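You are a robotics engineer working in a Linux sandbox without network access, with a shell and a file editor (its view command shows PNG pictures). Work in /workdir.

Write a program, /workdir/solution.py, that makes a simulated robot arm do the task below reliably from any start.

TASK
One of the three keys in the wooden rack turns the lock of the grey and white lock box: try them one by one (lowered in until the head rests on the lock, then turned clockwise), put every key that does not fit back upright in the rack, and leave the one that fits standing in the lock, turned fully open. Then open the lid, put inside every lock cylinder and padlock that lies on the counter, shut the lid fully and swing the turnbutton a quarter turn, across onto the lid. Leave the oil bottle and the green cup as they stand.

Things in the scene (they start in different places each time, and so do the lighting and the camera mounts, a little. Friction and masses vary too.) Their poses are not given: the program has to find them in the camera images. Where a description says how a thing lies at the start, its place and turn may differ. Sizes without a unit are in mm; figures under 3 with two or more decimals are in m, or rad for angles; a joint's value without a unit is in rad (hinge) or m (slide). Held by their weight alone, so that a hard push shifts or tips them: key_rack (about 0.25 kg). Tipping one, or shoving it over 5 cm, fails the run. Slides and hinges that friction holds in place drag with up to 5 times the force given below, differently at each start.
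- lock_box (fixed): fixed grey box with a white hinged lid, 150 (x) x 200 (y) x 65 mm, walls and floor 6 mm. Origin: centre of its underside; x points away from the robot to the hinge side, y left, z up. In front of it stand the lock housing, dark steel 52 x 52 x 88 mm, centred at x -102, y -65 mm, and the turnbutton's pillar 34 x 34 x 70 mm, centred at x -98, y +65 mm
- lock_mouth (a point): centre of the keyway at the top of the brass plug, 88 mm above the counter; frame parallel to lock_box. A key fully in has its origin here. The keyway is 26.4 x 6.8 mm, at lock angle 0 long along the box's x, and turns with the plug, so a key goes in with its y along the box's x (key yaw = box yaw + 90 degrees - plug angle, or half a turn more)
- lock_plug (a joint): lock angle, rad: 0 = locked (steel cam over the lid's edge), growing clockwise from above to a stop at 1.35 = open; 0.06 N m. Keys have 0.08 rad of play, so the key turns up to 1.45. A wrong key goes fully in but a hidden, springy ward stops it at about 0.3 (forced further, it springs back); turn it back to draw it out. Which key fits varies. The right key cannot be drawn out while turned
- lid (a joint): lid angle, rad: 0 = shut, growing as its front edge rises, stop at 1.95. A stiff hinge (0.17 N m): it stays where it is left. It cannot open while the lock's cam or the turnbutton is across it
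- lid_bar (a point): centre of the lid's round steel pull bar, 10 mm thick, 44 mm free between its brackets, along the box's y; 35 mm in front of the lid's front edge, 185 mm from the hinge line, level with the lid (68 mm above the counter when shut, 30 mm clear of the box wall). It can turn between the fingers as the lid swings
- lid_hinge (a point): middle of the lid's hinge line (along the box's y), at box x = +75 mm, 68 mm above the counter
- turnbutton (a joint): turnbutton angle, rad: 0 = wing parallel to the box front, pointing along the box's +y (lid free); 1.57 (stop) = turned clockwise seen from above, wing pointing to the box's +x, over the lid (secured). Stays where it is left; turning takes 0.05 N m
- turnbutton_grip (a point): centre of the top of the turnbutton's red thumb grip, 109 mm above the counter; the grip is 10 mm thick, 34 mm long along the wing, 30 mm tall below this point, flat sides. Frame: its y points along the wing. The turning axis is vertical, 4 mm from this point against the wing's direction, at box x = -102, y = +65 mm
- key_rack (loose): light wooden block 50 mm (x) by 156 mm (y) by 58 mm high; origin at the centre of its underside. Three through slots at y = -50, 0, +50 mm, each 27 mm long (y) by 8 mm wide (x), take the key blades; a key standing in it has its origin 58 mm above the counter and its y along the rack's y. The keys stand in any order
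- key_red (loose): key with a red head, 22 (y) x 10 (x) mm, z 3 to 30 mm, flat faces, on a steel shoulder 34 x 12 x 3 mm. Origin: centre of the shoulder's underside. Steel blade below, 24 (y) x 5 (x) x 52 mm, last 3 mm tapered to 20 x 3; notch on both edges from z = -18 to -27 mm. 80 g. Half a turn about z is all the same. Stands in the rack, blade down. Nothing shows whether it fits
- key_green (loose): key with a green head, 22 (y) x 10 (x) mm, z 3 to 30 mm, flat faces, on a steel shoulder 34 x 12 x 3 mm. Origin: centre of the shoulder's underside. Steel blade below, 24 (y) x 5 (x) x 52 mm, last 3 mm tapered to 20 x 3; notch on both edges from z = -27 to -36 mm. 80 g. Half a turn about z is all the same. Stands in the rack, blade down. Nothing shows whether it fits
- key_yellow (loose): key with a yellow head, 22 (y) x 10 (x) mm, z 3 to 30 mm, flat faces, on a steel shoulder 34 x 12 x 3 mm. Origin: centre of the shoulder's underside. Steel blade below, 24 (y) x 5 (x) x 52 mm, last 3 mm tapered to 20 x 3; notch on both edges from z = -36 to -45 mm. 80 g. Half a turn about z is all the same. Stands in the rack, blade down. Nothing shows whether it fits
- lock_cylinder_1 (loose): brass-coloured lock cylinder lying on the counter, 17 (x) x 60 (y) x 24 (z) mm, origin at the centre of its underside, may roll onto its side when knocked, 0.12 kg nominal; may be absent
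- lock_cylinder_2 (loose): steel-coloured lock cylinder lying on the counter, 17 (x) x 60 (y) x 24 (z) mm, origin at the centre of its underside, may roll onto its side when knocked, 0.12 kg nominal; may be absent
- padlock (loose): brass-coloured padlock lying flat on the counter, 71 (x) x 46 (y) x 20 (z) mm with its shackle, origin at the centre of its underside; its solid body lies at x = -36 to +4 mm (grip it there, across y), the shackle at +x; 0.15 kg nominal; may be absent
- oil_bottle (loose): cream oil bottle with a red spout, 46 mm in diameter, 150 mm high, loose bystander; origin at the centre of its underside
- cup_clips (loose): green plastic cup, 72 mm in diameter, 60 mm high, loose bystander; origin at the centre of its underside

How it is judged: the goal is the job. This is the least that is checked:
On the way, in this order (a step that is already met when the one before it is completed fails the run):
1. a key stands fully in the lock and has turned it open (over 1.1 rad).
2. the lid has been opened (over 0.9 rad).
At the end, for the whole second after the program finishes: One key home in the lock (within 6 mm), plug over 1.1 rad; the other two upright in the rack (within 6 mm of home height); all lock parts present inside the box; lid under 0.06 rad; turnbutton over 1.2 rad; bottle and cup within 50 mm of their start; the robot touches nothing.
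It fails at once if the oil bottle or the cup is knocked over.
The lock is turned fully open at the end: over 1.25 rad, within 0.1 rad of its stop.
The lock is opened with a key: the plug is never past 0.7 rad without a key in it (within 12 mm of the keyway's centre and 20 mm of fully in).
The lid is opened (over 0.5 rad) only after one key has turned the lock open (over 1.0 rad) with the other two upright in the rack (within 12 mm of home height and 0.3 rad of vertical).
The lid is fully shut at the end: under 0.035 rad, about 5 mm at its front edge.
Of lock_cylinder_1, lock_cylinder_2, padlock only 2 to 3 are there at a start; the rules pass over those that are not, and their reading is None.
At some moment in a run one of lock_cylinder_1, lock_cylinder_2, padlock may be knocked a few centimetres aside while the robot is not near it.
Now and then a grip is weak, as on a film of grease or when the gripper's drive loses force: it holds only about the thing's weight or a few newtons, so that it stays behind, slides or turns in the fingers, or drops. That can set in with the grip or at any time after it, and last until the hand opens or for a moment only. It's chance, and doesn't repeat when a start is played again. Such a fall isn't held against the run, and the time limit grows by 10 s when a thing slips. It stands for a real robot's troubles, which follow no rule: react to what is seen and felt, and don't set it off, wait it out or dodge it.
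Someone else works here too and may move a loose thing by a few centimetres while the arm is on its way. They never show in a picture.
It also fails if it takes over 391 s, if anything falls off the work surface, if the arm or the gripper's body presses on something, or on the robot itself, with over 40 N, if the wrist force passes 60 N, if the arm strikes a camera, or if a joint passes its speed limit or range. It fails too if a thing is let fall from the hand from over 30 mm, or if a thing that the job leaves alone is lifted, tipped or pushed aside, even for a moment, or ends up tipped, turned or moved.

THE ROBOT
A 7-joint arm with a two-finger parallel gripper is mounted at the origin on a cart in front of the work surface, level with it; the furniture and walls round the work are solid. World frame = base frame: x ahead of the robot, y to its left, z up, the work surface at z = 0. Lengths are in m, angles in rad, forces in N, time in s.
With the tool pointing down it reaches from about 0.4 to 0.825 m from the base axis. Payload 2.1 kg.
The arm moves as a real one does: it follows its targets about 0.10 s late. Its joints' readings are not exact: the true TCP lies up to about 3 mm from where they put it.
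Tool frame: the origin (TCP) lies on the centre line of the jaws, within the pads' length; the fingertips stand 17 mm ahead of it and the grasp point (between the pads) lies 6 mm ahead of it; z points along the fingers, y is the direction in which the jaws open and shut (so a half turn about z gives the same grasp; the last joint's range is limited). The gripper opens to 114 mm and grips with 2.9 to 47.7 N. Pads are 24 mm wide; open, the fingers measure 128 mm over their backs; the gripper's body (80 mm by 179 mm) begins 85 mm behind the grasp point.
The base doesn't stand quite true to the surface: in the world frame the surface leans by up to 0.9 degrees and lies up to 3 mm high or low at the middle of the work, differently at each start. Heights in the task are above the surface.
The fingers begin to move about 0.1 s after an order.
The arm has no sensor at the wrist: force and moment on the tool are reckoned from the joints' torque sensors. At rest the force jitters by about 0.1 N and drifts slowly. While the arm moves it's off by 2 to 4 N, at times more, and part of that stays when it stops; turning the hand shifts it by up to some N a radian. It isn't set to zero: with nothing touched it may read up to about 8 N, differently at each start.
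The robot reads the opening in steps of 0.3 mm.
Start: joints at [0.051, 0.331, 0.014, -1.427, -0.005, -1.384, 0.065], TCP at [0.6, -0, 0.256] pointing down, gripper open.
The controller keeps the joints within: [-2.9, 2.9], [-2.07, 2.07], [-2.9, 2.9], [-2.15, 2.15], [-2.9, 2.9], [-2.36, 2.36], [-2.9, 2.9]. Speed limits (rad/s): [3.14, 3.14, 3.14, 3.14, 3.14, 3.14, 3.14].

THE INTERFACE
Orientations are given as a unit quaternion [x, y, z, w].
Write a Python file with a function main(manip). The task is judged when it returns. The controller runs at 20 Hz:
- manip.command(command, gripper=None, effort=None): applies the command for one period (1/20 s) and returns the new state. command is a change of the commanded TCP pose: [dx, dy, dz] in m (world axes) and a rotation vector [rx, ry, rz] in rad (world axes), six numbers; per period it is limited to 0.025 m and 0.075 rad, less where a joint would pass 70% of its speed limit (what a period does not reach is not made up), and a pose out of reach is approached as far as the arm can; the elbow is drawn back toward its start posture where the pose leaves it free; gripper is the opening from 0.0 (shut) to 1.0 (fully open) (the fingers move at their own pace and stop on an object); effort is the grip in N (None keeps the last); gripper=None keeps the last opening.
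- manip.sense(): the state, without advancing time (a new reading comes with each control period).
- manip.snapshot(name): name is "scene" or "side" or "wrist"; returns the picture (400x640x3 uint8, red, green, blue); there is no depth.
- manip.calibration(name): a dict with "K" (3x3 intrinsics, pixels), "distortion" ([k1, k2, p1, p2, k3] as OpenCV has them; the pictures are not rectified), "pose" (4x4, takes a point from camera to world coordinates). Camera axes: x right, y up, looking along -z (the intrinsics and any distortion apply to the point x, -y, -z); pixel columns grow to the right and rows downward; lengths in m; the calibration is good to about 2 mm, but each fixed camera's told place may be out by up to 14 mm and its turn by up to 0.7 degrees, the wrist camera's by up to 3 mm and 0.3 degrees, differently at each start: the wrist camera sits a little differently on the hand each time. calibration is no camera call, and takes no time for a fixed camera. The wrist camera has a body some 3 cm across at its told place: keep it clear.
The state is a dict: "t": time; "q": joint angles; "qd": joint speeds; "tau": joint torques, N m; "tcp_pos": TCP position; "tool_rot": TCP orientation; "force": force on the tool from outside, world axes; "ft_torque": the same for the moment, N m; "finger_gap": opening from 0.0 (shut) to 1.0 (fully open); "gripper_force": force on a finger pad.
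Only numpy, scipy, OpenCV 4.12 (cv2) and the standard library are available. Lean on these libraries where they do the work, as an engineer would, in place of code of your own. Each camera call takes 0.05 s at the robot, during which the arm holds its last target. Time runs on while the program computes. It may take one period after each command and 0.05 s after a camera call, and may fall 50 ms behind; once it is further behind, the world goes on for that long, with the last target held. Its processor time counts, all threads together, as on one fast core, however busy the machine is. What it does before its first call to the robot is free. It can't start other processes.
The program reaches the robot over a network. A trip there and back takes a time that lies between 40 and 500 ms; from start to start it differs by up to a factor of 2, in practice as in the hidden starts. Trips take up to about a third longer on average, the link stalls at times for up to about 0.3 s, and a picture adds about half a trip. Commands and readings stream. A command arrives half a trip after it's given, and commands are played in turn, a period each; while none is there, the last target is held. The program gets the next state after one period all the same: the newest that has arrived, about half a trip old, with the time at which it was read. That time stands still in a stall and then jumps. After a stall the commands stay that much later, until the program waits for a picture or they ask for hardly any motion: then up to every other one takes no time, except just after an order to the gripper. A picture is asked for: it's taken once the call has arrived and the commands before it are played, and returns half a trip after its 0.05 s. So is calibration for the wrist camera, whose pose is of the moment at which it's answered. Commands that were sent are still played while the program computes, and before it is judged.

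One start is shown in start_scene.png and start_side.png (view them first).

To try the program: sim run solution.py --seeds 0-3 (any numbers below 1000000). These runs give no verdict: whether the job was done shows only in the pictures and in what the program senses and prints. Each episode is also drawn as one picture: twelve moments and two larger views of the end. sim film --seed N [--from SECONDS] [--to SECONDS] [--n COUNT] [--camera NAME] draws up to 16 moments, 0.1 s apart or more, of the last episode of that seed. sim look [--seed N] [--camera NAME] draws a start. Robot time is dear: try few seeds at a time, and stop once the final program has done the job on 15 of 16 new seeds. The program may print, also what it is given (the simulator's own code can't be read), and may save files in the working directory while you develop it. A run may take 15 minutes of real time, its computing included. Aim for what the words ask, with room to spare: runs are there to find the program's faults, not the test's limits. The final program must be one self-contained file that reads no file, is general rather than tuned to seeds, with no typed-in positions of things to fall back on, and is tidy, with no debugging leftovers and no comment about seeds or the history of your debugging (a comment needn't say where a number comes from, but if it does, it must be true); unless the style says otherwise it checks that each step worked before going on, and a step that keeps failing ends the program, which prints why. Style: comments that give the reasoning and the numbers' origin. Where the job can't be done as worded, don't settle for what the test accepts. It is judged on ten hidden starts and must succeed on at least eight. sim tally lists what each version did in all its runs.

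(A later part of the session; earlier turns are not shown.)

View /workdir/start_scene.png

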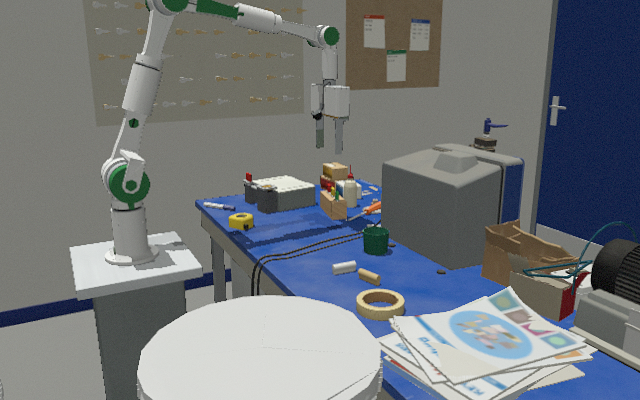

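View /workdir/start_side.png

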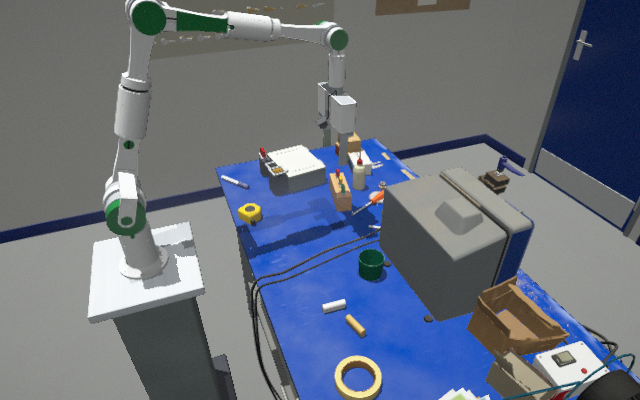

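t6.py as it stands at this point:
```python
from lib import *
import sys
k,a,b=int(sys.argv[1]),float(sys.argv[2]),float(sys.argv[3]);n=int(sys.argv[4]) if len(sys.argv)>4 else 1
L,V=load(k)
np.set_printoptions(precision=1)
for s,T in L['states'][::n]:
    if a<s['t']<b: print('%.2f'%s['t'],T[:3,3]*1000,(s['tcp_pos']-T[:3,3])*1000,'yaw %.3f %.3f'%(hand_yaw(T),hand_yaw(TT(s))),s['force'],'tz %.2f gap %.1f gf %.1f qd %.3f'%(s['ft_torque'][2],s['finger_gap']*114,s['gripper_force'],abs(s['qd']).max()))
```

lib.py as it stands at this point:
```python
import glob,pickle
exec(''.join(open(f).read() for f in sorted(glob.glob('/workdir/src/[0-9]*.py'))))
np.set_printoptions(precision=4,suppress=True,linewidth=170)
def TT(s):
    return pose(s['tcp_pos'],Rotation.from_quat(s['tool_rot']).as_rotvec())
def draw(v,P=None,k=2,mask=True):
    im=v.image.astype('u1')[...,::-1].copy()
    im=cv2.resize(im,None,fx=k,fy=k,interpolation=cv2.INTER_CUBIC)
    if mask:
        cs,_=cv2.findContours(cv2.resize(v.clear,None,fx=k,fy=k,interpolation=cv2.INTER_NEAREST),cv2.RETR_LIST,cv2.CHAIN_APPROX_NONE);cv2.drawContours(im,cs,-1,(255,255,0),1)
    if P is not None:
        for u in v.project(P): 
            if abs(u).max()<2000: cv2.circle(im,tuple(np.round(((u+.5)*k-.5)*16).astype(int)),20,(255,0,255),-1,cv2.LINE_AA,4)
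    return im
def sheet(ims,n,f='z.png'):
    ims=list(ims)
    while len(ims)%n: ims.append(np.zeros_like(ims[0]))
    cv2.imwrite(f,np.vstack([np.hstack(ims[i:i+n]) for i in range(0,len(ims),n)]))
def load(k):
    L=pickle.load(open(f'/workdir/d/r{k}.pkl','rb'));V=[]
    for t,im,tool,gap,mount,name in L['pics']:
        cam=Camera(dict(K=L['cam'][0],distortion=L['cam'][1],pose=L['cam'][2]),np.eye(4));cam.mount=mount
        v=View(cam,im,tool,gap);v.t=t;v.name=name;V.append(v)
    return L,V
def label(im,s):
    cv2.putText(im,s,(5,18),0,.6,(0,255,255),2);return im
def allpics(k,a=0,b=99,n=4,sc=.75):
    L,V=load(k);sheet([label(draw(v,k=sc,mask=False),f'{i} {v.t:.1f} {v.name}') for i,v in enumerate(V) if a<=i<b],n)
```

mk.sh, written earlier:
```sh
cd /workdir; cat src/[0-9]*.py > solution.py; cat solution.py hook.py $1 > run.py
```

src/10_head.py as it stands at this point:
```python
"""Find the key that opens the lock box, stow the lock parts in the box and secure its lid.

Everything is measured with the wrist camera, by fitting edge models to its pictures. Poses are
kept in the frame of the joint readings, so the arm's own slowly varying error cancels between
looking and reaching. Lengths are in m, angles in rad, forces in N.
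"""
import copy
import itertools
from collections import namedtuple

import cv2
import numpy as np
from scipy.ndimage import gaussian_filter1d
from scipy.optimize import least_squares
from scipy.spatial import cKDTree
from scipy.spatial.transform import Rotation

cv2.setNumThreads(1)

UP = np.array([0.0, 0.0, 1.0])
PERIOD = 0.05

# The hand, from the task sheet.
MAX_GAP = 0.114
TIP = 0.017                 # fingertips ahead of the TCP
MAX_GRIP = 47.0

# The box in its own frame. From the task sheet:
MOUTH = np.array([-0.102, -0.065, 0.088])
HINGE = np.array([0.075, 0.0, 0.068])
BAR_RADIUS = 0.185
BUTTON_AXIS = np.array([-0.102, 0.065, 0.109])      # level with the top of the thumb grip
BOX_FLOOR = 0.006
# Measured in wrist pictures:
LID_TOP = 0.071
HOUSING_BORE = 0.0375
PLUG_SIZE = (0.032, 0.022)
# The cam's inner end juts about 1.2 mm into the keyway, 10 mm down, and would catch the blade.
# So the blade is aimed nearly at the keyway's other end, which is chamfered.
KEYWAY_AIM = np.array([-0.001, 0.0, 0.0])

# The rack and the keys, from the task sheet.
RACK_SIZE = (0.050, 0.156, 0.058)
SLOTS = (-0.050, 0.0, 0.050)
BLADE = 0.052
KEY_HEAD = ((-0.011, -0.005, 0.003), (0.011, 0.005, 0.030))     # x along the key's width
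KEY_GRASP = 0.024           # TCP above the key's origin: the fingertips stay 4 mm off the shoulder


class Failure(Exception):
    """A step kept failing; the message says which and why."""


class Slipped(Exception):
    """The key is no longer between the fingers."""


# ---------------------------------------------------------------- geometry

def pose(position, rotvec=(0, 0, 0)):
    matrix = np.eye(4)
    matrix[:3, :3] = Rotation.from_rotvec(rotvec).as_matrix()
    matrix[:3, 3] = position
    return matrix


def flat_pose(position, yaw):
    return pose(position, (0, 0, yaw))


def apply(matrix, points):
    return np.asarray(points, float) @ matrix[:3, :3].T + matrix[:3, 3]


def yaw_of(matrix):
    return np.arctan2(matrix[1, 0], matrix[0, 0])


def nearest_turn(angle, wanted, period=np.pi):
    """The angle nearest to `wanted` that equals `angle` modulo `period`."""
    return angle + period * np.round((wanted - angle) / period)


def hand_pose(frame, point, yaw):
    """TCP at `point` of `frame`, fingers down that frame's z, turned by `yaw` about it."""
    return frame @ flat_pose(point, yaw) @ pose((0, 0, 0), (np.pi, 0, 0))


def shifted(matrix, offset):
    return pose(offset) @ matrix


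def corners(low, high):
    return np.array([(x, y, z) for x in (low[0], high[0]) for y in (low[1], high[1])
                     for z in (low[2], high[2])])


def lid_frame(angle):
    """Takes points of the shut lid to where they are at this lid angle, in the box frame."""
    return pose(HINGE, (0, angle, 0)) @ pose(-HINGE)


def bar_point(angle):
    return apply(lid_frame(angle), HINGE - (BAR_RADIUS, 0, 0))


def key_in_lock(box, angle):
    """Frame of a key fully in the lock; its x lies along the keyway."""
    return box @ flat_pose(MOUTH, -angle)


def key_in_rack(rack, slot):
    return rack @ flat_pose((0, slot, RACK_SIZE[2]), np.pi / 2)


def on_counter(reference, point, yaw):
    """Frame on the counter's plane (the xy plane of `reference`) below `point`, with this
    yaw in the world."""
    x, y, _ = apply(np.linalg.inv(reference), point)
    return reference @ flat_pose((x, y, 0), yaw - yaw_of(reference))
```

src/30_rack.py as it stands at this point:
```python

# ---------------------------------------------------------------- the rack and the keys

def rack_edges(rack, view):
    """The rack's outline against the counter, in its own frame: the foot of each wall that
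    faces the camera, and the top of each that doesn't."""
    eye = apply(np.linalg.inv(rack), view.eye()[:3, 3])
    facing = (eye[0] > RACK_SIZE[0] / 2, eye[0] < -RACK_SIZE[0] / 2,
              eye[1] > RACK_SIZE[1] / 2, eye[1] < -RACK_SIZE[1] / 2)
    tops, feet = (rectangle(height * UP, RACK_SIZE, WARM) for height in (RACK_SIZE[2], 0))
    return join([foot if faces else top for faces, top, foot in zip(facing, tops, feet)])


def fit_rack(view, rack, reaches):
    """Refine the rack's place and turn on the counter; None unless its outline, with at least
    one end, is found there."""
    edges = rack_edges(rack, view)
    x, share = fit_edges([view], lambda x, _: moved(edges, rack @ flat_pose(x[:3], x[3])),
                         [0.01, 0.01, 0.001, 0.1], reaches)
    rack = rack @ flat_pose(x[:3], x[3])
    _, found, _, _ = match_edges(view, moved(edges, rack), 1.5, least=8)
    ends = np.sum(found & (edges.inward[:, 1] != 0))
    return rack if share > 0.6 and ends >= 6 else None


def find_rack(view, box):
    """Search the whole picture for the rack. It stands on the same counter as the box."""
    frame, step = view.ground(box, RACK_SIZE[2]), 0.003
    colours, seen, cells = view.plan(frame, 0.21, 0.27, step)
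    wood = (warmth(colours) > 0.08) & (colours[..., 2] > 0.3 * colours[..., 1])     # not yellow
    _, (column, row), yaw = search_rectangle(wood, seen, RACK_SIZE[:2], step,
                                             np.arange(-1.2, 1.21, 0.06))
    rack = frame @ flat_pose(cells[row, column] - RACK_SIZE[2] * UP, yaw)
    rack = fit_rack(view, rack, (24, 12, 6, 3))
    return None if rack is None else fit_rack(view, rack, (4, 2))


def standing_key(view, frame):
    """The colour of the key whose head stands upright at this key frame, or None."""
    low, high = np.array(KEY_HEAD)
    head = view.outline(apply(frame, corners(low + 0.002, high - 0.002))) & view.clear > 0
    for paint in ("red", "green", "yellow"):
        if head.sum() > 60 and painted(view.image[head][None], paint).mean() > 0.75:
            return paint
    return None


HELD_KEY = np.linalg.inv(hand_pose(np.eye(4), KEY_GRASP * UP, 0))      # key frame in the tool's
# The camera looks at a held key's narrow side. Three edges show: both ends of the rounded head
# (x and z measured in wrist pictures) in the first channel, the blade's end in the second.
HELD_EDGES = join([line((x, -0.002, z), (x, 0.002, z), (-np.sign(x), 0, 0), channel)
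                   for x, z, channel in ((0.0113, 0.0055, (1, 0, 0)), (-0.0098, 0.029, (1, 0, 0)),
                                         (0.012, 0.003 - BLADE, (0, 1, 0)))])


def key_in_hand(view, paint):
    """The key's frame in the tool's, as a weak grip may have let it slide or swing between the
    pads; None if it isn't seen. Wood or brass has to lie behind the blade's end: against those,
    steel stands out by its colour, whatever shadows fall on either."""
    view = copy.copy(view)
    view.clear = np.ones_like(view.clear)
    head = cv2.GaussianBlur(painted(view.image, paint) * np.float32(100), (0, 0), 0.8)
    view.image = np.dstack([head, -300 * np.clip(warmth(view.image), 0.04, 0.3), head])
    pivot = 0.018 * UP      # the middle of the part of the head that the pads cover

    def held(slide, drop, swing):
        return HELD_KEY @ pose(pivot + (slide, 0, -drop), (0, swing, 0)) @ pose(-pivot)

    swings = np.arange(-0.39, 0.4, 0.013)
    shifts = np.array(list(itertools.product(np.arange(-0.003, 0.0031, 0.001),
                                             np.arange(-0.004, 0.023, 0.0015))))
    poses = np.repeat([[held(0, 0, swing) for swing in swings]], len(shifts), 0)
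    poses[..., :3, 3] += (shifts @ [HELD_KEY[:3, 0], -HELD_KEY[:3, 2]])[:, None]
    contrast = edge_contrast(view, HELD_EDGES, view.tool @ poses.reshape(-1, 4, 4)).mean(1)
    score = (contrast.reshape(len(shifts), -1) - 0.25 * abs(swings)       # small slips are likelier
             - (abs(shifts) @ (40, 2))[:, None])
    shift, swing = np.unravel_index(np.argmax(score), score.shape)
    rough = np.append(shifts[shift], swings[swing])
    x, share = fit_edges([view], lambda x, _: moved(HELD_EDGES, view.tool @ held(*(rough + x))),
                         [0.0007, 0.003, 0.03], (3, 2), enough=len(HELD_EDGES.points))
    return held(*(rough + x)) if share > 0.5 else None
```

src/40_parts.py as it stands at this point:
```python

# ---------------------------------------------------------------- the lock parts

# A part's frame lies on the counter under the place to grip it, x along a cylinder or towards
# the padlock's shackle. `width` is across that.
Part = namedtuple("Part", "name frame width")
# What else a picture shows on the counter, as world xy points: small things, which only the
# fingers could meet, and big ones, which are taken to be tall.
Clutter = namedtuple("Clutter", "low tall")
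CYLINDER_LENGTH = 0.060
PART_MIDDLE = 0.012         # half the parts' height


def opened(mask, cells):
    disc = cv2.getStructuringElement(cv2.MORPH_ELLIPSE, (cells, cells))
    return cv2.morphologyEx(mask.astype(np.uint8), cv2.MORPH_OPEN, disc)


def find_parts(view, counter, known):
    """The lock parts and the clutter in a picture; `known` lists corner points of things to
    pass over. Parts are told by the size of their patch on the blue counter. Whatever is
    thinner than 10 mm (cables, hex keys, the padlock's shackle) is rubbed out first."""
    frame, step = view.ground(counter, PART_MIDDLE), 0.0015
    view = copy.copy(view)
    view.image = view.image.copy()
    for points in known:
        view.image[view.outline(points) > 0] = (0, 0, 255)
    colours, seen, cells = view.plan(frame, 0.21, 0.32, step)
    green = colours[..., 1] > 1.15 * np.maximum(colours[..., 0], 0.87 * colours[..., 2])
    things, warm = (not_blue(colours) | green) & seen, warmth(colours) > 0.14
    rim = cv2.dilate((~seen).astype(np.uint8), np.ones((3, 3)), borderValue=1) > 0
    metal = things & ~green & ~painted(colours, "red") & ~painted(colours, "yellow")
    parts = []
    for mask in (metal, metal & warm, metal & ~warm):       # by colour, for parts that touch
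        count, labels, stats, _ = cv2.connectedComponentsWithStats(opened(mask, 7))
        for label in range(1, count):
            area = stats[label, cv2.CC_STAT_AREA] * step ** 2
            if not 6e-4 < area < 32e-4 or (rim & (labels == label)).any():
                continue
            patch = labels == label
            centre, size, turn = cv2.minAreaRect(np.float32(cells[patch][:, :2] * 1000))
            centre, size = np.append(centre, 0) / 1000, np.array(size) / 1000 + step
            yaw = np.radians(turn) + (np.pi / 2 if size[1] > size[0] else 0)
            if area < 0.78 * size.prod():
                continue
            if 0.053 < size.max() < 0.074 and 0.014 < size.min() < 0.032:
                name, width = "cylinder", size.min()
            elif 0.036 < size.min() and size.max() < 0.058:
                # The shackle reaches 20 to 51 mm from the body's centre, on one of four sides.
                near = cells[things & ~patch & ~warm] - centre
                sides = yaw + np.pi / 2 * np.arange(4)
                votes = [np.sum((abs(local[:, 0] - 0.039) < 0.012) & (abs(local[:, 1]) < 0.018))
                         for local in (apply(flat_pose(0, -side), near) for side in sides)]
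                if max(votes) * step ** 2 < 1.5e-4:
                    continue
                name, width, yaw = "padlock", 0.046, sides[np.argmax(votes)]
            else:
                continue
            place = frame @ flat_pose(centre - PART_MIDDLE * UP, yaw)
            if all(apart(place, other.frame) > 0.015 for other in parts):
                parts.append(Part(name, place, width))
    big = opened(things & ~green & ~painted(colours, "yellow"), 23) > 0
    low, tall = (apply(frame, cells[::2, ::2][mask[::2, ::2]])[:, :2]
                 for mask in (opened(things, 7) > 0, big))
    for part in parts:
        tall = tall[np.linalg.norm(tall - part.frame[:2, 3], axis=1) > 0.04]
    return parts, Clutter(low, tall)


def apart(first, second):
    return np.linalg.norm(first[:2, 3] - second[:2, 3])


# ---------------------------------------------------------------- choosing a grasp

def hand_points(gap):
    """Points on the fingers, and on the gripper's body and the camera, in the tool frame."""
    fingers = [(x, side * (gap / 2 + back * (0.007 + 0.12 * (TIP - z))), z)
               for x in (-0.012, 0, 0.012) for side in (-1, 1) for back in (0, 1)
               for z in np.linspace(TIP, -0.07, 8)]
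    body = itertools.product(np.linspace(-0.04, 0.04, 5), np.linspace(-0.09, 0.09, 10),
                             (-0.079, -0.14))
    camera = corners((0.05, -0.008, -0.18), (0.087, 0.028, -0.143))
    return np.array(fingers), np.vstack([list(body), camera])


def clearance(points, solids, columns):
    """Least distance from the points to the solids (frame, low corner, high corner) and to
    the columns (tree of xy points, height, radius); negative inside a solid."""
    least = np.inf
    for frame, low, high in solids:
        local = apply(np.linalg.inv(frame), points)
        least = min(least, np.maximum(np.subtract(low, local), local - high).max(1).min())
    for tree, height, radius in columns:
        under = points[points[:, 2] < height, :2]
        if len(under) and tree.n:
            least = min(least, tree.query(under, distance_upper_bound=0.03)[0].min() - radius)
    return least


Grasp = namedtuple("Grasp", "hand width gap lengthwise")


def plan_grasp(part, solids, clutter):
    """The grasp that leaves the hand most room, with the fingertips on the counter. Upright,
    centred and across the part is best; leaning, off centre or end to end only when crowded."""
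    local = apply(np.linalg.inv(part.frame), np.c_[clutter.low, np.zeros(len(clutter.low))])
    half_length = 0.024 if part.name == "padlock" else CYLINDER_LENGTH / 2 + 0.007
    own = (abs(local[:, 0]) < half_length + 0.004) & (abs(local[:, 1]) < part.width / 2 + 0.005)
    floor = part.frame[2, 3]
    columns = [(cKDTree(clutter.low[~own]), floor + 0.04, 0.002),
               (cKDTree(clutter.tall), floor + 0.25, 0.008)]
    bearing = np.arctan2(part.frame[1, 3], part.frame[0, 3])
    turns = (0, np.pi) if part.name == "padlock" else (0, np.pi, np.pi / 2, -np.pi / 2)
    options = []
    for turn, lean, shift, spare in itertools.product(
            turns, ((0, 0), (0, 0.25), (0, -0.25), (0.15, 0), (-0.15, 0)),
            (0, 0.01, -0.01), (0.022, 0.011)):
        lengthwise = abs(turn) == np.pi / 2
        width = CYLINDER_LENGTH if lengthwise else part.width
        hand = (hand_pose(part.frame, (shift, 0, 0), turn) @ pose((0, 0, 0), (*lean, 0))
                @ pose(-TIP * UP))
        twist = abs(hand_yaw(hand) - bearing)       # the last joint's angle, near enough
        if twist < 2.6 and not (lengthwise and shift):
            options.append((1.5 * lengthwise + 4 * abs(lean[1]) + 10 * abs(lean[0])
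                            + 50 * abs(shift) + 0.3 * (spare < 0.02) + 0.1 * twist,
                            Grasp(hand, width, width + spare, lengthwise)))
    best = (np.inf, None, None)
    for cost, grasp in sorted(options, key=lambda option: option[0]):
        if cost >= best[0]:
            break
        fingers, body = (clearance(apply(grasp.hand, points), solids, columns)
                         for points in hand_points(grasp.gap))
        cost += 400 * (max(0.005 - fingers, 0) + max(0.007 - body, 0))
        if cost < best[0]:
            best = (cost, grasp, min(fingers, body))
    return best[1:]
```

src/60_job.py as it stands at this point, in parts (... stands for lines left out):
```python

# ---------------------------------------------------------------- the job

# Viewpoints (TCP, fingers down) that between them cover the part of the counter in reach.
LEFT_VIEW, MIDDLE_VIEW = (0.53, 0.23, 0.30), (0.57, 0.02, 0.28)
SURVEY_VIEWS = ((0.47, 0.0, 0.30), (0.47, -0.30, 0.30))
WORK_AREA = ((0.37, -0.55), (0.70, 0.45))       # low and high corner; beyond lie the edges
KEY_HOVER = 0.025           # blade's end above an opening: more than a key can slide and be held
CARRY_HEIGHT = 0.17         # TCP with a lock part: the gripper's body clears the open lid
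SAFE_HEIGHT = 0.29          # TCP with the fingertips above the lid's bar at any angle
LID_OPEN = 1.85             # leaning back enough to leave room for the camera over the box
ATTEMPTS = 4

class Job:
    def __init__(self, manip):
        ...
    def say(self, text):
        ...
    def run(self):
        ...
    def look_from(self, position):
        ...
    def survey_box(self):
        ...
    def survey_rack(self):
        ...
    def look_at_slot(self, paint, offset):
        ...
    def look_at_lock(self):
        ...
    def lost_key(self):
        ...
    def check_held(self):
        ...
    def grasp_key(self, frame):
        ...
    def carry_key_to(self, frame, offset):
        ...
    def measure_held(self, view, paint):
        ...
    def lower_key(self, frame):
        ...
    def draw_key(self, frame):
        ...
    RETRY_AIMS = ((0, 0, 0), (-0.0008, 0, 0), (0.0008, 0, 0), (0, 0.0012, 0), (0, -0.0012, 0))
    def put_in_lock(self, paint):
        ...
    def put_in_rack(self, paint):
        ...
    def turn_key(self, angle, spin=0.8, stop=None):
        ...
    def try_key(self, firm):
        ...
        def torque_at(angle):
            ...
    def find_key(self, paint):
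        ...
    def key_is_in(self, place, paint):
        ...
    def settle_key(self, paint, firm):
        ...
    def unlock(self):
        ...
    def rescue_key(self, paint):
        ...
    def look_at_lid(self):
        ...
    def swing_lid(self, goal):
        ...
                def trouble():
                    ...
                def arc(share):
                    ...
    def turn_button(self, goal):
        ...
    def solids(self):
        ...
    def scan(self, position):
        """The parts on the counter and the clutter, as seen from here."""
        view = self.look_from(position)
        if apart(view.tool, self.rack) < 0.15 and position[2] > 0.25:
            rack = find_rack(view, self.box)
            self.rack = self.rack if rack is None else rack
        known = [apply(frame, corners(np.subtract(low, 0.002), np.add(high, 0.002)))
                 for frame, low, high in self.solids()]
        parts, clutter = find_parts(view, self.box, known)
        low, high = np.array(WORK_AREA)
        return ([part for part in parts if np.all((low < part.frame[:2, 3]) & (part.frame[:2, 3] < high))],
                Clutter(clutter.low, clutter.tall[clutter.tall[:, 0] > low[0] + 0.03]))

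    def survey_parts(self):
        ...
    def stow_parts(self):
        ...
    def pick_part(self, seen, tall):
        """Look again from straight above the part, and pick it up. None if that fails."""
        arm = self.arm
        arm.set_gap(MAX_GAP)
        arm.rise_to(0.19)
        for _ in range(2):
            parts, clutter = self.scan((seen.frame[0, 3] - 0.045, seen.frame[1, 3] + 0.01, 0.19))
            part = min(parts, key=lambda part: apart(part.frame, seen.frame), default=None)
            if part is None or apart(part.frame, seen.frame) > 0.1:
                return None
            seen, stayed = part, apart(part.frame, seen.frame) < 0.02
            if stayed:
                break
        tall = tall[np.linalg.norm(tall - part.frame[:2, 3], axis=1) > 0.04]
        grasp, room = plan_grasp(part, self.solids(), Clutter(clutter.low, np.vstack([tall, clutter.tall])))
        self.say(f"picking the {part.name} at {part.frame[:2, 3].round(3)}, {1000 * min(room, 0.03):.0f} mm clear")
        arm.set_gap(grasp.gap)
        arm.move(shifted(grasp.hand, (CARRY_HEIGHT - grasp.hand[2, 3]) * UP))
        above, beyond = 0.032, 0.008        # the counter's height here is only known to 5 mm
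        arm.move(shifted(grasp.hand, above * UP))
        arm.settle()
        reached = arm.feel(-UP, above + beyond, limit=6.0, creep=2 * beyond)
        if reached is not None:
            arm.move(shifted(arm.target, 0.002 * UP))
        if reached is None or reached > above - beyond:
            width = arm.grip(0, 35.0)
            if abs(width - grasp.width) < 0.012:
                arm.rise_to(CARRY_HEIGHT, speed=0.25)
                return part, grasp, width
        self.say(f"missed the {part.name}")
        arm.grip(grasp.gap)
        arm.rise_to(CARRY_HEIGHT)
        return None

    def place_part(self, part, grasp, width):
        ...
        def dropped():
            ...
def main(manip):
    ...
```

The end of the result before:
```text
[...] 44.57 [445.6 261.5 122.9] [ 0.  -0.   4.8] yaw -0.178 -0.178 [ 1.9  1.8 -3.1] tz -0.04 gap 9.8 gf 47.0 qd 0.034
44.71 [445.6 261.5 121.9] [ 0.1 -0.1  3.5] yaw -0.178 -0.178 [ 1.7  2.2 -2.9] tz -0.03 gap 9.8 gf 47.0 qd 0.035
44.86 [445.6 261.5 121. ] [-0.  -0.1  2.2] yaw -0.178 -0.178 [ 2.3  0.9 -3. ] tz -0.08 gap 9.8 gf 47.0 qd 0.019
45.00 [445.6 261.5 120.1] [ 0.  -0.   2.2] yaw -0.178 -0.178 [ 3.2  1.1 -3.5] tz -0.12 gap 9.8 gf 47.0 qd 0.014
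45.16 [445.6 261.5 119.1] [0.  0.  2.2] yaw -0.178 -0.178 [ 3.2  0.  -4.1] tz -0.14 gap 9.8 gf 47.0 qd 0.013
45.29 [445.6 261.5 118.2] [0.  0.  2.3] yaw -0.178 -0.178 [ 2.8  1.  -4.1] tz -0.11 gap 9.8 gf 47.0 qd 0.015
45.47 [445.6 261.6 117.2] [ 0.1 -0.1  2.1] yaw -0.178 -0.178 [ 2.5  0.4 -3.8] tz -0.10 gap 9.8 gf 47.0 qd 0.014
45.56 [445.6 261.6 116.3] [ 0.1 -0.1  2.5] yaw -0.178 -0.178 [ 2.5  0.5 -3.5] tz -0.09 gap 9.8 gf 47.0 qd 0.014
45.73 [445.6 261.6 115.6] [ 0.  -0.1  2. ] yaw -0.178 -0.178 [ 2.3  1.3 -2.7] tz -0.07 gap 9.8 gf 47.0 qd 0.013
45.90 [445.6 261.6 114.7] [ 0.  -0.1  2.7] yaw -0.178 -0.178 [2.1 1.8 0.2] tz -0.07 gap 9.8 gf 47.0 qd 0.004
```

```bash
cd /workdir; python3 t6.py 4 22.5 27 2; cat > t14.py <<'E'
from lib import *
L,V=load(3)
for i in (6,7):
    d=np.linalg.inv(HELD_KEY)@key_in_hand(V[i],'green');print(d[:3,3]*1e3,d[0,2],apply(d,-BLADE*UP)*1e3)
L4,V4=load(4)
def crop(v,p):
    h=key_in_hand(v,p)
    im=draw(v,apply(v.tool@h,HELD_EDGES.points),k=6,mask=False)[170*6:320*6,250*6:335*6];return np.clip(im*1.4,0,255).astype('u1')
sheet([crop(V[6],'green'),crop(V[7],'green'),crop(V4[-1],'red')],3)
E
python3 t14.py
```

View /workdir/z.png

```text
22.52 [499.8  83.6  83.4] [-0.  0.  0.] yaw 1.445 1.445 [-1.3 -0.3 -2.3] tz -0.03 gap 33.9 gf 0.0 qd 0.007
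22.61 [499.8  83.6  83.4] [0. 0. 0.] yaw 1.445 1.445 [-1.4 -0.7 -2.5] tz -0.07 gap 33.9 gf 0.0 qd 0.003
22.73 [499.8  83.6  83.4] [0. 0. 0.] yaw 1.445 1.445 [-1.4 -0.6 -2.3] tz -0.06 gap 33.9 gf 0.0 qd 0.002
22.82 [499.8  83.6  83.4] [0. 0. 0.] yaw 1.445 1.445 [-1.3 -0.6 -2.1] tz -0.06 gap 33.9 gf 0.0 qd 0.002
22.93 [499.8  83.6  83.4] [0. 0. 0.] yaw 1.445 1.445 [-1.2 -0.6 -2.2] tz -0.05 gap 33.9 gf 0.0 qd 0.002
23.02 [499.8  83.6  83.4] [-0.  0.  0.] yaw 1.445 1.445 [-1.3 -0.4 -2.1] tz -0.05 gap 29.3 gf 0.0 qd 0.003
23.12 [499.8  83.6  83.4] [-0.  0.  0.] yaw 1.445 1.445 [-1.5 -0.5 -1.9] tz -0.05 gap 17.2 gf 0.0 qd 0.001
23.23 [499.8  83.6  83.4] [0.  0.  0.1] yaw 1.445 1.445 [-1.3 -0.4 -2.1] tz -0.06 gap 9.8 gf 47.0 qd 0.004
23.32 [499.8  83.6  83.4] [-0.  0.  0.] yaw 1.445 1.445 [-1.6 -0.3 -1.2] tz -0.05 gap 9.8 gf 47.0 qd 0.002
23.42 [499.8  83.6  83.4] [-0.  0.  0.] yaw 1.445 1.445 [-1.7 -0.2 -0.9] tz -0.04 gap 9.8 gf 47.0 qd 0.002
23.53 [499.8  83.6  83.7] [-0.   0.  -0.2] yaw 1.445 1.445 [-1.5 -0.3 -0.6] tz -0.05 gap 9.8 gf 47.0 qd 0.001
23.61 [499.8  83.6  85.4] [-0.  0. -2.] yaw 1.445 1.445 [-1.7 -0.2 -0.6] tz -0.04 gap 9.8 gf 47.0 qd 0.002
23.73 [499.8  83.6  89.4] [-0.  0. -6.] yaw 1.445 1.445 [-1.8 -0.3 -0.6] tz -0.05 gap 9.8 gf 47.0 qd 0.002
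23.83 [499.8  83.6  96. ] [ -0.2  -0.  -12.5] yaw 1.445 1.445 [-0.5 -0.1 -0.5] tz -0.02 gap 9.8 gf 47.0 qd 0.037
23.93 [499.8  83.6 104.8] [ -1.6  -0.4 -21.1] yaw 1.445 1.451 [ 1.   1.6 -3.3] tz 0.15 gap 9.8 gf 47.0 qd 0.257
24.02 [499.8  83.6 115.4] [ -2.6  -0.5 -28. ] yaw 1.445 1.450 [ 0.3  2.7 -4.6] tz 0.22 gap 9.8 gf 47.0 qd 0.141
24.13 [499.8  83.6 126.9] [ -1.7  -0.2 -29.9] yaw 1.445 1.448 [ 0.2  1.4 -4.7] tz 0.12 gap 9.8 gf 47.0 qd 0.190
24.20 [499.8  83.6 138.4] [ -1.1  -0.1 -34.5] yaw 1.445 1.447 [ 0.1  1.4 -5.5] tz 0.12 gap 9.8 gf 47.0 qd 0.219
24.32 [499.8  83.6 148.9] [ -0.5  -0.  -30.8] yaw 1.445 1.447 [-0.5  2.2 -5.4] tz 0.17 gap 9.8 gf 47.0 qd 0.266
24.43 [499.8  83.6 157.8] [ -0.5  -0.  -27.7] yaw 1.445 1.446 [-0.9  2.  -4.3] tz 0.15 gap 9.8 gf 47.0 qd 0.263
24.52 [499.8  83.6 164.3] [ -0.1   0.  -22.8] yaw 1.445 1.446 [-1.6  0.7 -5.4] tz 0.04 gap 9.8 gf 47.0 qd 0.227
24.60 [499.8  83.6 168.4] [  0.3   0.1 -19. ] yaw 1.445 1.446 [ 0.1  2.3 -4. ] tz 0.17 gap 9.8 gf 47.0 qd 0.221
24.73 [499.8  83.6 170.1] [  0.2  -0.  -10.2] yaw 1.445 1.445 [-1.4  0.9 -5. ] tz 0.06 gap 9.8 gf 47.0 qd 0.157
24.83 [499.8  83.6 170.4] [ 0.2 -0.1 -4.4] yaw 1.445 1.445 [-1.3  1.3 -4.3] tz 0.07 gap 9.8 gf 47.0 qd 0.096
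24.93 [499.8  83.6 172.6] [ 0.1 -0.2 -3.5] yaw 1.445 1.445 [-0.2  0.7 -4.3] tz 0.05 gap 9.8 gf 47.0 qd 0.047
25.03 [499.8  83.6 182.1] [  0.   -0.2 -12. ] yaw 1.445 1.445 [ 0.1  0.8 -5.3] tz 0.07 gap 9.8 gf 47.0 qd 0.013
25.06 [499.8  83.6 193.8] [ -0.   -0.2 -23.6] yaw 1.445 1.445 [ 0.   0.9 -5.6] tz 0.08 gap 9.8 gf 47.0 qd 0.012
25.21 [499.8  83.6 199.7] [ -0.5  -0.4 -25.9] yaw 1.445 1.445 [-0.1  1.9 -7.2] tz 0.15 gap 9.8 gf 47.0 qd 0.158
25.33 [499.8  83.7 200. ] [  0.5  -0.3 -17.9] yaw 1.445 1.445 [-0.5  1.8 -6.5] tz 0.14 gap 9.8 gf 47.0 qd 0.047
25.43 [499.7  83.9 200. ] [ -0.9  -1.  -10.4] yaw 1.441 1.444 [-1.8  2.3 -4.9] tz 0.17 gap 9.8 gf 47.0 qd 0.267
25.53 [499.2  85.  199.9] [-0.6 -1.7 -1.8] yaw 1.429 1.445 [-0.8  0.4 -2.8] tz 0.03 gap 9.8 gf 47.0 qd 0.073
25.62 [498.3  87.  199.7] [ 1.7 -3.2  0.5] yaw 1.403 1.445 [-1.5  0.9 -4.2] tz 0.04 gap 9.8 gf 47.0 qd 0.043
25.73 [496.9  90.3 199.5] [ 3.8 -6.1  0.8] yaw 1.362 1.439 [-1.7  1.4 -4.7] tz 0.08 gap 9.8 gf 47.0 qd 0.112
25.81 [494.8  94.9 199.1] [  5.1 -10.5   1.2] yaw 1.305 1.428 [ 0.3  1.4 -3.8] tz 0.12 gap 9.8 gf 47.0 qd 0.203
25.93 [492.2 100.9 198.6] [  7.5 -14.    2.1] yaw 1.231 1.399 [ 1.6  0.1 -3.3] tz 0.05 gap 9.8 gf 47.0 qd 0.376
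26.02 [489.  108.1 198. ] [ 10.3 -17.5   3.2] yaw 1.141 1.358 [ 1.4  0.8 -3.6] tz 0.11 gap 9.8 gf 47.0 qd 0.586
26.13 [485.3 116.4 197.4] [ 12.1 -20.5   3.7] yaw 1.038 1.294 [ 0.6 -0.7 -3.6] tz -0.02 gap 9.8 gf 47.0 qd 0.797
26.23 [481.2 125.6 196.6] [ 13.5 -23.6   3.9] yaw 0.923 1.219 [ 0.2 -0.  -3.6] tz 0.03 gap 9.8 gf 47.0 qd 0.984
26.32 [476.8 135.4 195.8] [ 14.9 -26.7   4.2] yaw 0.801 1.136 [-1.  -0.5 -3.6] tz -0.06 gap 9.8 gf 47.0 qd 1.139
26.37 [472.3 145.6 195. ] [ 17.9 -33.5   4.7] yaw 0.674 1.094 [-0.8 -0.7 -3.6] tz -0.07 gap 9.8 gf 47.0 qd 1.201
26.53 [467.8 155.9 194.2] [ 15.8 -28.7   4.4] yaw 0.546 0.909 [ 0.2 -3.  -3.1] tz -0.15 gap 9.8 gf 47.0 qd 1.403
26.59 [463.3 166.  193.4] [ 17.8 -33.    4.8] yaw 0.421 0.839 [-1.1 -1.1 -2.9] tz -0.13 gap 9.8 gf 47.0 qd 1.349
26.70 [459.  175.5 192.6] [ 20.2 -38.2   5.3] yaw 0.302 0.797 [-0.1 -1.4 -3.3] tz -0.01 gap 9.8 gf 47.0 qd 1.048
26.82 [455.2 184.3 191.9] [ 19.7 -42.6   5.3] yaw 0.192 0.659 [ 0.1 -2.6 -2. ] tz -0.07 gap 9.8 gf 47.0 qd 1.308
26.93 [451.7 192.1 191.3] [ 16.4 -34.7   4.8] yaw 0.096 0.526 [ 0.6 -1.6 -3.7] tz 0.01 gap 9.8 gf 47.0 qd 1.423
[-0.1877  0.     -1.8547] 0.003244516193662732 [ -0.3564  -0.     -53.8544]
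[-0.1891  0.     -1.8555] 0.003231546579413202 [ -0.3571   0.     -53.8552]
```

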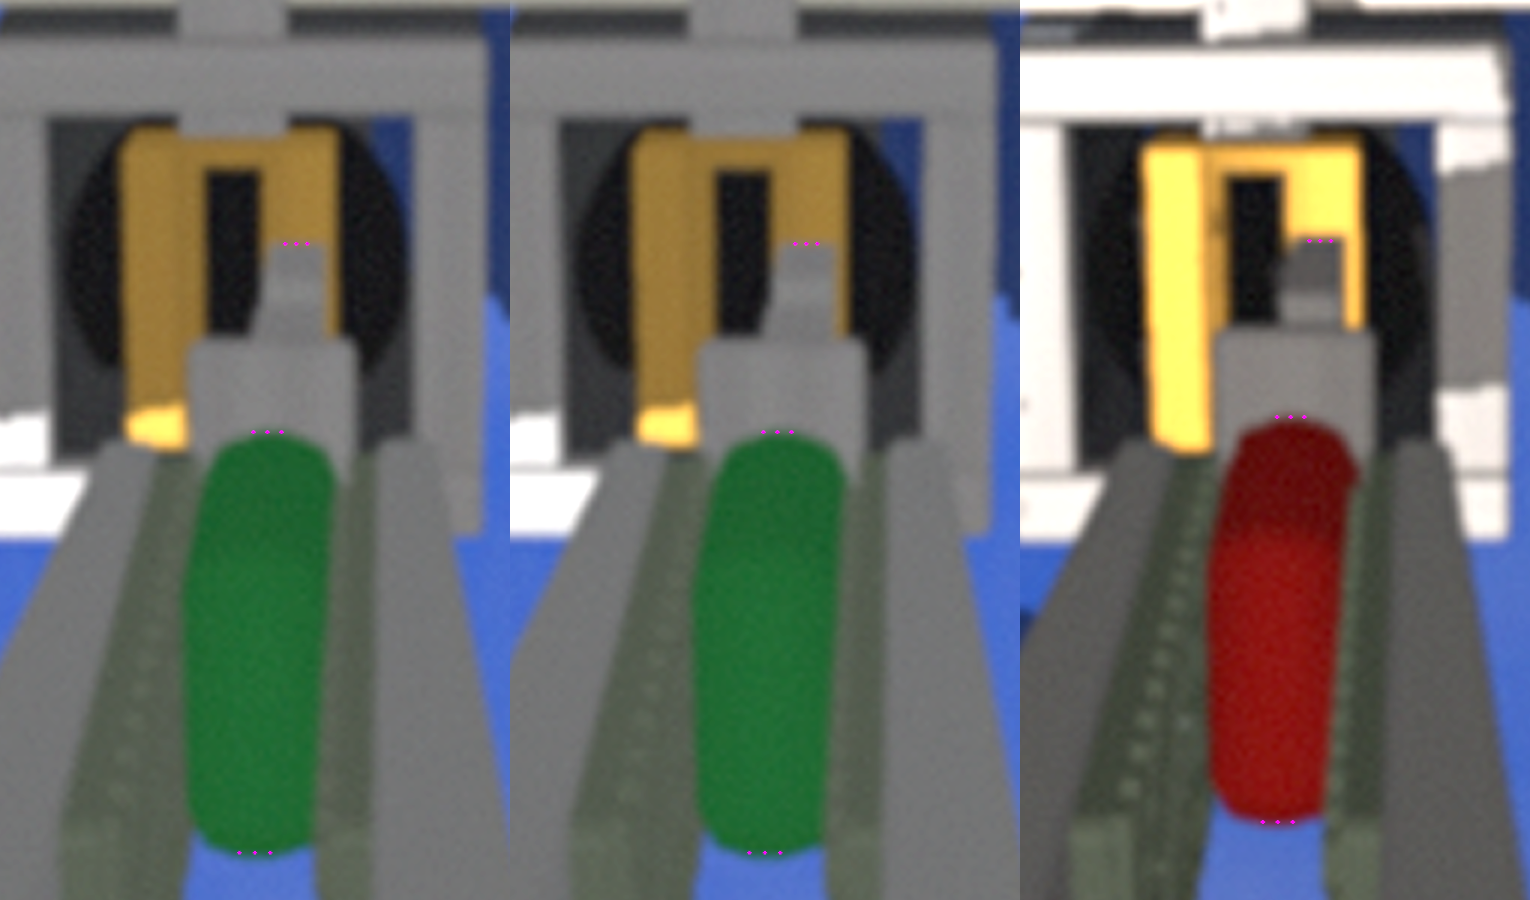

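```bash
cd /workdir; python3 - <<'E'
def sub(f,*pairs):
    s=open(f).read()
    for a,b in zip(pairs[::2],pairs[1::2]):
        assert a in s,a
        s=s.replace(a,b)
    open(f,'w').write(s)
open('ed.py','w').write('''def sub(f,*pairs):
    f='/workdir/src/'+f;s=open(f).read()
    for a,b in zip(pairs[::2],pairs[1::2]):
        assert a in s,a
        s=s.replace(a,b)
    open(f,'w').write(s)
''')
sub('src/10_head.py','''# The cam's inner end juts about 1.2 mm into the keyway, 10 mm down, and would catch the blade.
# So the blade is aimed nearly at the keyway's other end, which is chamfered.
KEYWAY_AIM = np.array([-0.001, 0.0, 0.0])''','''# The cam's inner end juts into the keyway, 10 mm down, and would catch the blade (felt by moving
# a key about in it). So the blade is aimed along the keyway's other end, which is chamfered.
KEYWAY_AIM = np.array([-0.0015, 0.0, 0.0])''')
sub('src/30_rack.py','(-0.0098, 0.029,','(-0.0098, 0.028,')
sub('src/40_parts.py','''    metal = things & ~green''','''    blue = cv2.findNonZero(opened(seen & ~things, 5))
    if blue is None:
        return [], Clutter(np.zeros((0, 2)), np.zeros((0, 2)))
    # The blue's hull ends at the counter's edge, and so parts a thing there from the floor beyond.
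    within = cv2.fillConvexPoly(np.zeros(seen.shape, np.uint8), cv2.convexHull(blue), 1)
    within = cv2.erode(within, np.ones((3, 3))) > 0
    metal = things & within & ~green''',
'''    camera = corners((0.05, -0.008, -0.18), (0.087, 0.028, -0.143))
    return np.array(fingers), np.vstack([list(body), camera])''','''    camera = corners((0.05, -0.008, -0.18), (0.087, 0.028, -0.143))
    fitting = camera * (-1, 1, 1)       # the fixed cameras show a smaller part opposite it
    return np.array(fingers), np.vstack([list(body), camera, fitting])''',
'''                            + 50 * abs(shift) + 0.3 * (spare < 0.02) + 0.1 * twist,''','''                            + 50 * abs(shift) + 0.3 * (spare < 0.02) + 0.1 * twist
                            + 200 * max(NEAREST_REACH - np.hypot(*wrist[:2]), 0),''',
'''        if twist < 2.6''','''        wrist = apply(hand, -0.25 * UP)
        if twist < 2.6''',
'''    big = opened(things & ~green & ~painted(colours, "yellow"), 23) > 0
''','''    things[:, :np.argmax(within.any(0))] = False        # the floor on the robot's side
    big = opened(things & ~green & ~painted(colours, "yellow"), 23) > 0
''')
sub('src/10_head.py','MAX_GRIP = 47.0\n','MAX_GRIP = 47.0\nNEAREST_REACH = 0.40        # from the base axis, with the fingers down\n')
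sub('src/60_job.py','WORK_AREA = ((0.37, -0.55), (0.70, 0.45))       # low and high corner; beyond lie the edges','WORK_AREA = ((0.30, -0.60), (0.70, 0.45))       # low and high corner',
'clutter.tall[:, 0] > low[0] + 0.03]','clutter.tall[:, 0] > NEAREST_REACH]',
'''            parts, clutter = self.scan((seen.frame[0, 3] - 0.045, seen.frame[1, 3] + 0.01, 0.19))
''','''            below = seen.frame[:2, 3] + (-0.045, 0.01)       # the camera is ahead of the TCP
            below *= max(1, NEAREST_REACH / np.linalg.norm(below))
            parts, clutter = self.scan((*below, 0.19))
''')
E
cat > t15.py <<'E'
from lib import *
import sys
L,V=load(int(sys.argv[1]))
for v in V[1:4]: v.camera=V[0].camera
b=find_box(V[0]);b,_=calibrate_on_box(V[:4],b);rack=find_rack(V[4],b)
j=Job.__new__(Job);j.box=b;j.rack=rack;j.lid=1.85
known = [apply(frame, corners(np.subtract(low, 0.002), np.add(high, 0.002))) for frame, low, high in j.solids()]
ims=[]
for i,v in enumerate(V):
    if v.name!='look_from' or i==0: continue
    P,C=find_parts(v,b,known);print(i,v.t,len(C.low),len(C.tall))
    for p in P:
        g,room=plan_grasp(p,j.solids(),C);print('  ',p.name,p.frame[:3,3],round(yaw_of(p.frame),2),round(p.width,4),g.hand[:3,2],g.gap,g.lengthwise,room)
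    ims.append(draw(v,np.c_[C.tall,np.full(len(C.tall),.012)][::3],k=1))
sheet(ims,3)
E
python3 t15.py 3; sh mk.sh; time sim run run.py --seeds 1-4
```

```text
10 77.025 1026 0
   padlock [0.4726 0.0558 0.002 ] 1.01 0.046 [-0.004   0.014  -0.9999] 0.068 False 0.03592710287972344
11 80.7 1601 150
   cylinder [ 0.3199 -0.3527 -0.003 ] 2.25 0.024 [-0.004   0.014  -0.9999] 0.04598902130126953 False 0.19257126750649517
   cylinder [ 0.5188 -0.3012 -0.0031] 0.68 0.0195 [-0.004   0.014  -0.9999] 0.04145960998535156 False 0.02676480643329633
12 83.175 1209 0
   cylinder [ 0.5185 -0.3016 -0.0031] 0.67 0.0193 [-0.004   0.014  -0.9999] 0.04130381011962891 False 0.02659758453433471
13 105.6 853 111
   padlock [0.4725 0.0558 0.002 ] 1.04 0.046 [-0.004   0.014  -0.9999] 0.068 False 0.03592710287972344
14 126.9 634 96
15 130.2667 1478 150
   cylinder [ 0.3199 -0.3527 -0.003 ] 2.25 0.024 [-0.004   0.014  -0.9999] 0.04598902130126953 False 0.19259762241418843
seed 1: ran (88.04 s, 0.35 s of it while the program computed)
  peaks (forces smoothed over 0.04 s; joint_speed as a share of its limit): {'wrist_N': 22.02, 'joint_speed': 0.48}; upsets: ['lock_cylinder_2 knocked at 44.2 s']
  printed:
    [ 12.9 s] box at [ 0.592  0.202 -0.001], yaw 0.19
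    [ 16.1 s] rack at [ 0.583 -0.054  0.   ], yaw -0.15
    [ 41.7 s] the red key fits: lock open at 1.36 rad
    [ 58.9 s] lid at 0.000 rad
    [ 68.6 s] lid at -0.020 rad
    [ 77.5 s] lid at -0.020 rad
    [ 86.6 s] lid at -0.020 rad
    [ 86.6 s] giving up: the lid doesn't open
    log 5
seed 2: ran (205.79 s, 0.62 s of it while the program computed)
  peaks (forces smoothed over 0.04 s; joint_speed as a share of its limit): {'wrist_N': 39.43, 'joint_speed': 0.52}; upsets: ['lock_cylinder_1 was moved 19 mm at 21.2 s', 'padlock knocked at 58.8 s']
  printed:
    [ 13.1 s] box at [0.555 0.271 0.001], yaw -0.16
    [ 17.2 s] rack at [0.494 0.035 0.   ], yaw -0.12
    [ 54.6 s] the red key doesn't fit and is back in the rack
    [ 79.9 s] the yellow key fits: lock open at 1.36 rad
    [ 97.6 s] lid at 1.865 rad
    [104.3 s] on the counter: padlock, cylinder
    [106.9 s] picking the padlock at [ 0.381 -0.369], 30 mm clear
    [131.6 s] picking the cylinder at [ 0.58  -0.101], 30 mm clear
    [156.5 s] on the counter: nothing
    [173.0 s] lid at 0.030 rad
    [183.3 s] lid at 0.045 rad
    [189.5 s] the lid's bar slipped or stuck
    [193.6 s] lid at 0.030 rad
    [199.9 s] the lid's bar slipped or stuck
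    [204.2 s] lid at 0.025 rad
    [204.2 s] giving up: the lid doesn't shut
    log 8
seed 3: ran (122.92 s, 0.28 s of it while the program computed)
  peaks (forces smoothed over 0.04 s; joint_speed as a share of its limit): {'wrist_N': 18.75, 'joint_speed': 0.52}; upsets: ['lock_cylinder_1 was moved 25 mm at 14.8 s', 'padlock knocked at 36.8 s']
  printed:
    [ 13.1 s] box at [ 0.536  0.286 -0.002], yaw 0.04
    [ 17.2 s] rack at [ 0.623  0.075 -0.   ], yaw -0.30
    [ 45.1 s] the red key has moved in the fingers: its end by [ 0.5 -0.  -4.9] mm
    [ 53.5 s] the red key doesn't fit and is back in the rack
    [ 86.8 s] the key found no seat
    [ 98.0 s] the key found no seat
    [106.0 s] the key stopped short
    [106.6 s] the key caught on the way out
    [112.8 s] the key stopped short
    [118.2 s] the key stopped short
    [118.6 s] the key caught on the way out
    [121.4 s] giving up: the green key doesn't go back into the rack
    log 6
seed 4: ran (173.44 s, 0.62 s of it while the program computed)
  peaks (forces smoothed over 0.04 s; joint_speed as a share of its limit): {'wrist_N': 37.53, 'joint_speed': 0.47}
  printed:
    [ 13.6 s] box at [ 0.552  0.285 -0.001], yaw 0.00
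    [ 16.7 s] rack at [0.482 0.05  0.002], yaw 0.16
    [ 28.5 s] the red key has moved in the fingers: its end by [-0.4  0.  -5.9] mm
    [ 47.6 s] the red key fits: lock open at 1.35 rad
    [ 65.5 s] lid at 1.850 rad
    [ 73.0 s] on the counter: cylinder, cylinder
    [ 75.1 s] picking the cylinder at [ 0.416 -0.348], 30 mm clear
    [ 97.1 s] picking the cylinder at [0.557 0.083], 6 mm clear
    [122.4 s] on the counter: nothing
    [140.5 s] lid at 0.030 rad
    [151.3 s] lid at 0.045 rad
    [157.5 s] the lid's bar slipped or stuck
    [161.7 s] lid at 0.045 rad
    [167.8 s] the lid's bar slipped or stuck
    [171.9 s] lid at 0.055 rad
    [171.9 s] giving up: the lid doesn't shut
    log 7
seed 1 drawn, picture: /workdir/pics/film_13_1.png
seed 2 drawn, picture: /workdir/pics/film_13_2.png
seed 3 drawn, picture: /workdir/pics/film_13_3.png
seed 4 drawn, picture: /workdir/pics/film_13_4.png
4 run

real	3m21.761s
user	0m0.031s
sys	0m0.004s
```

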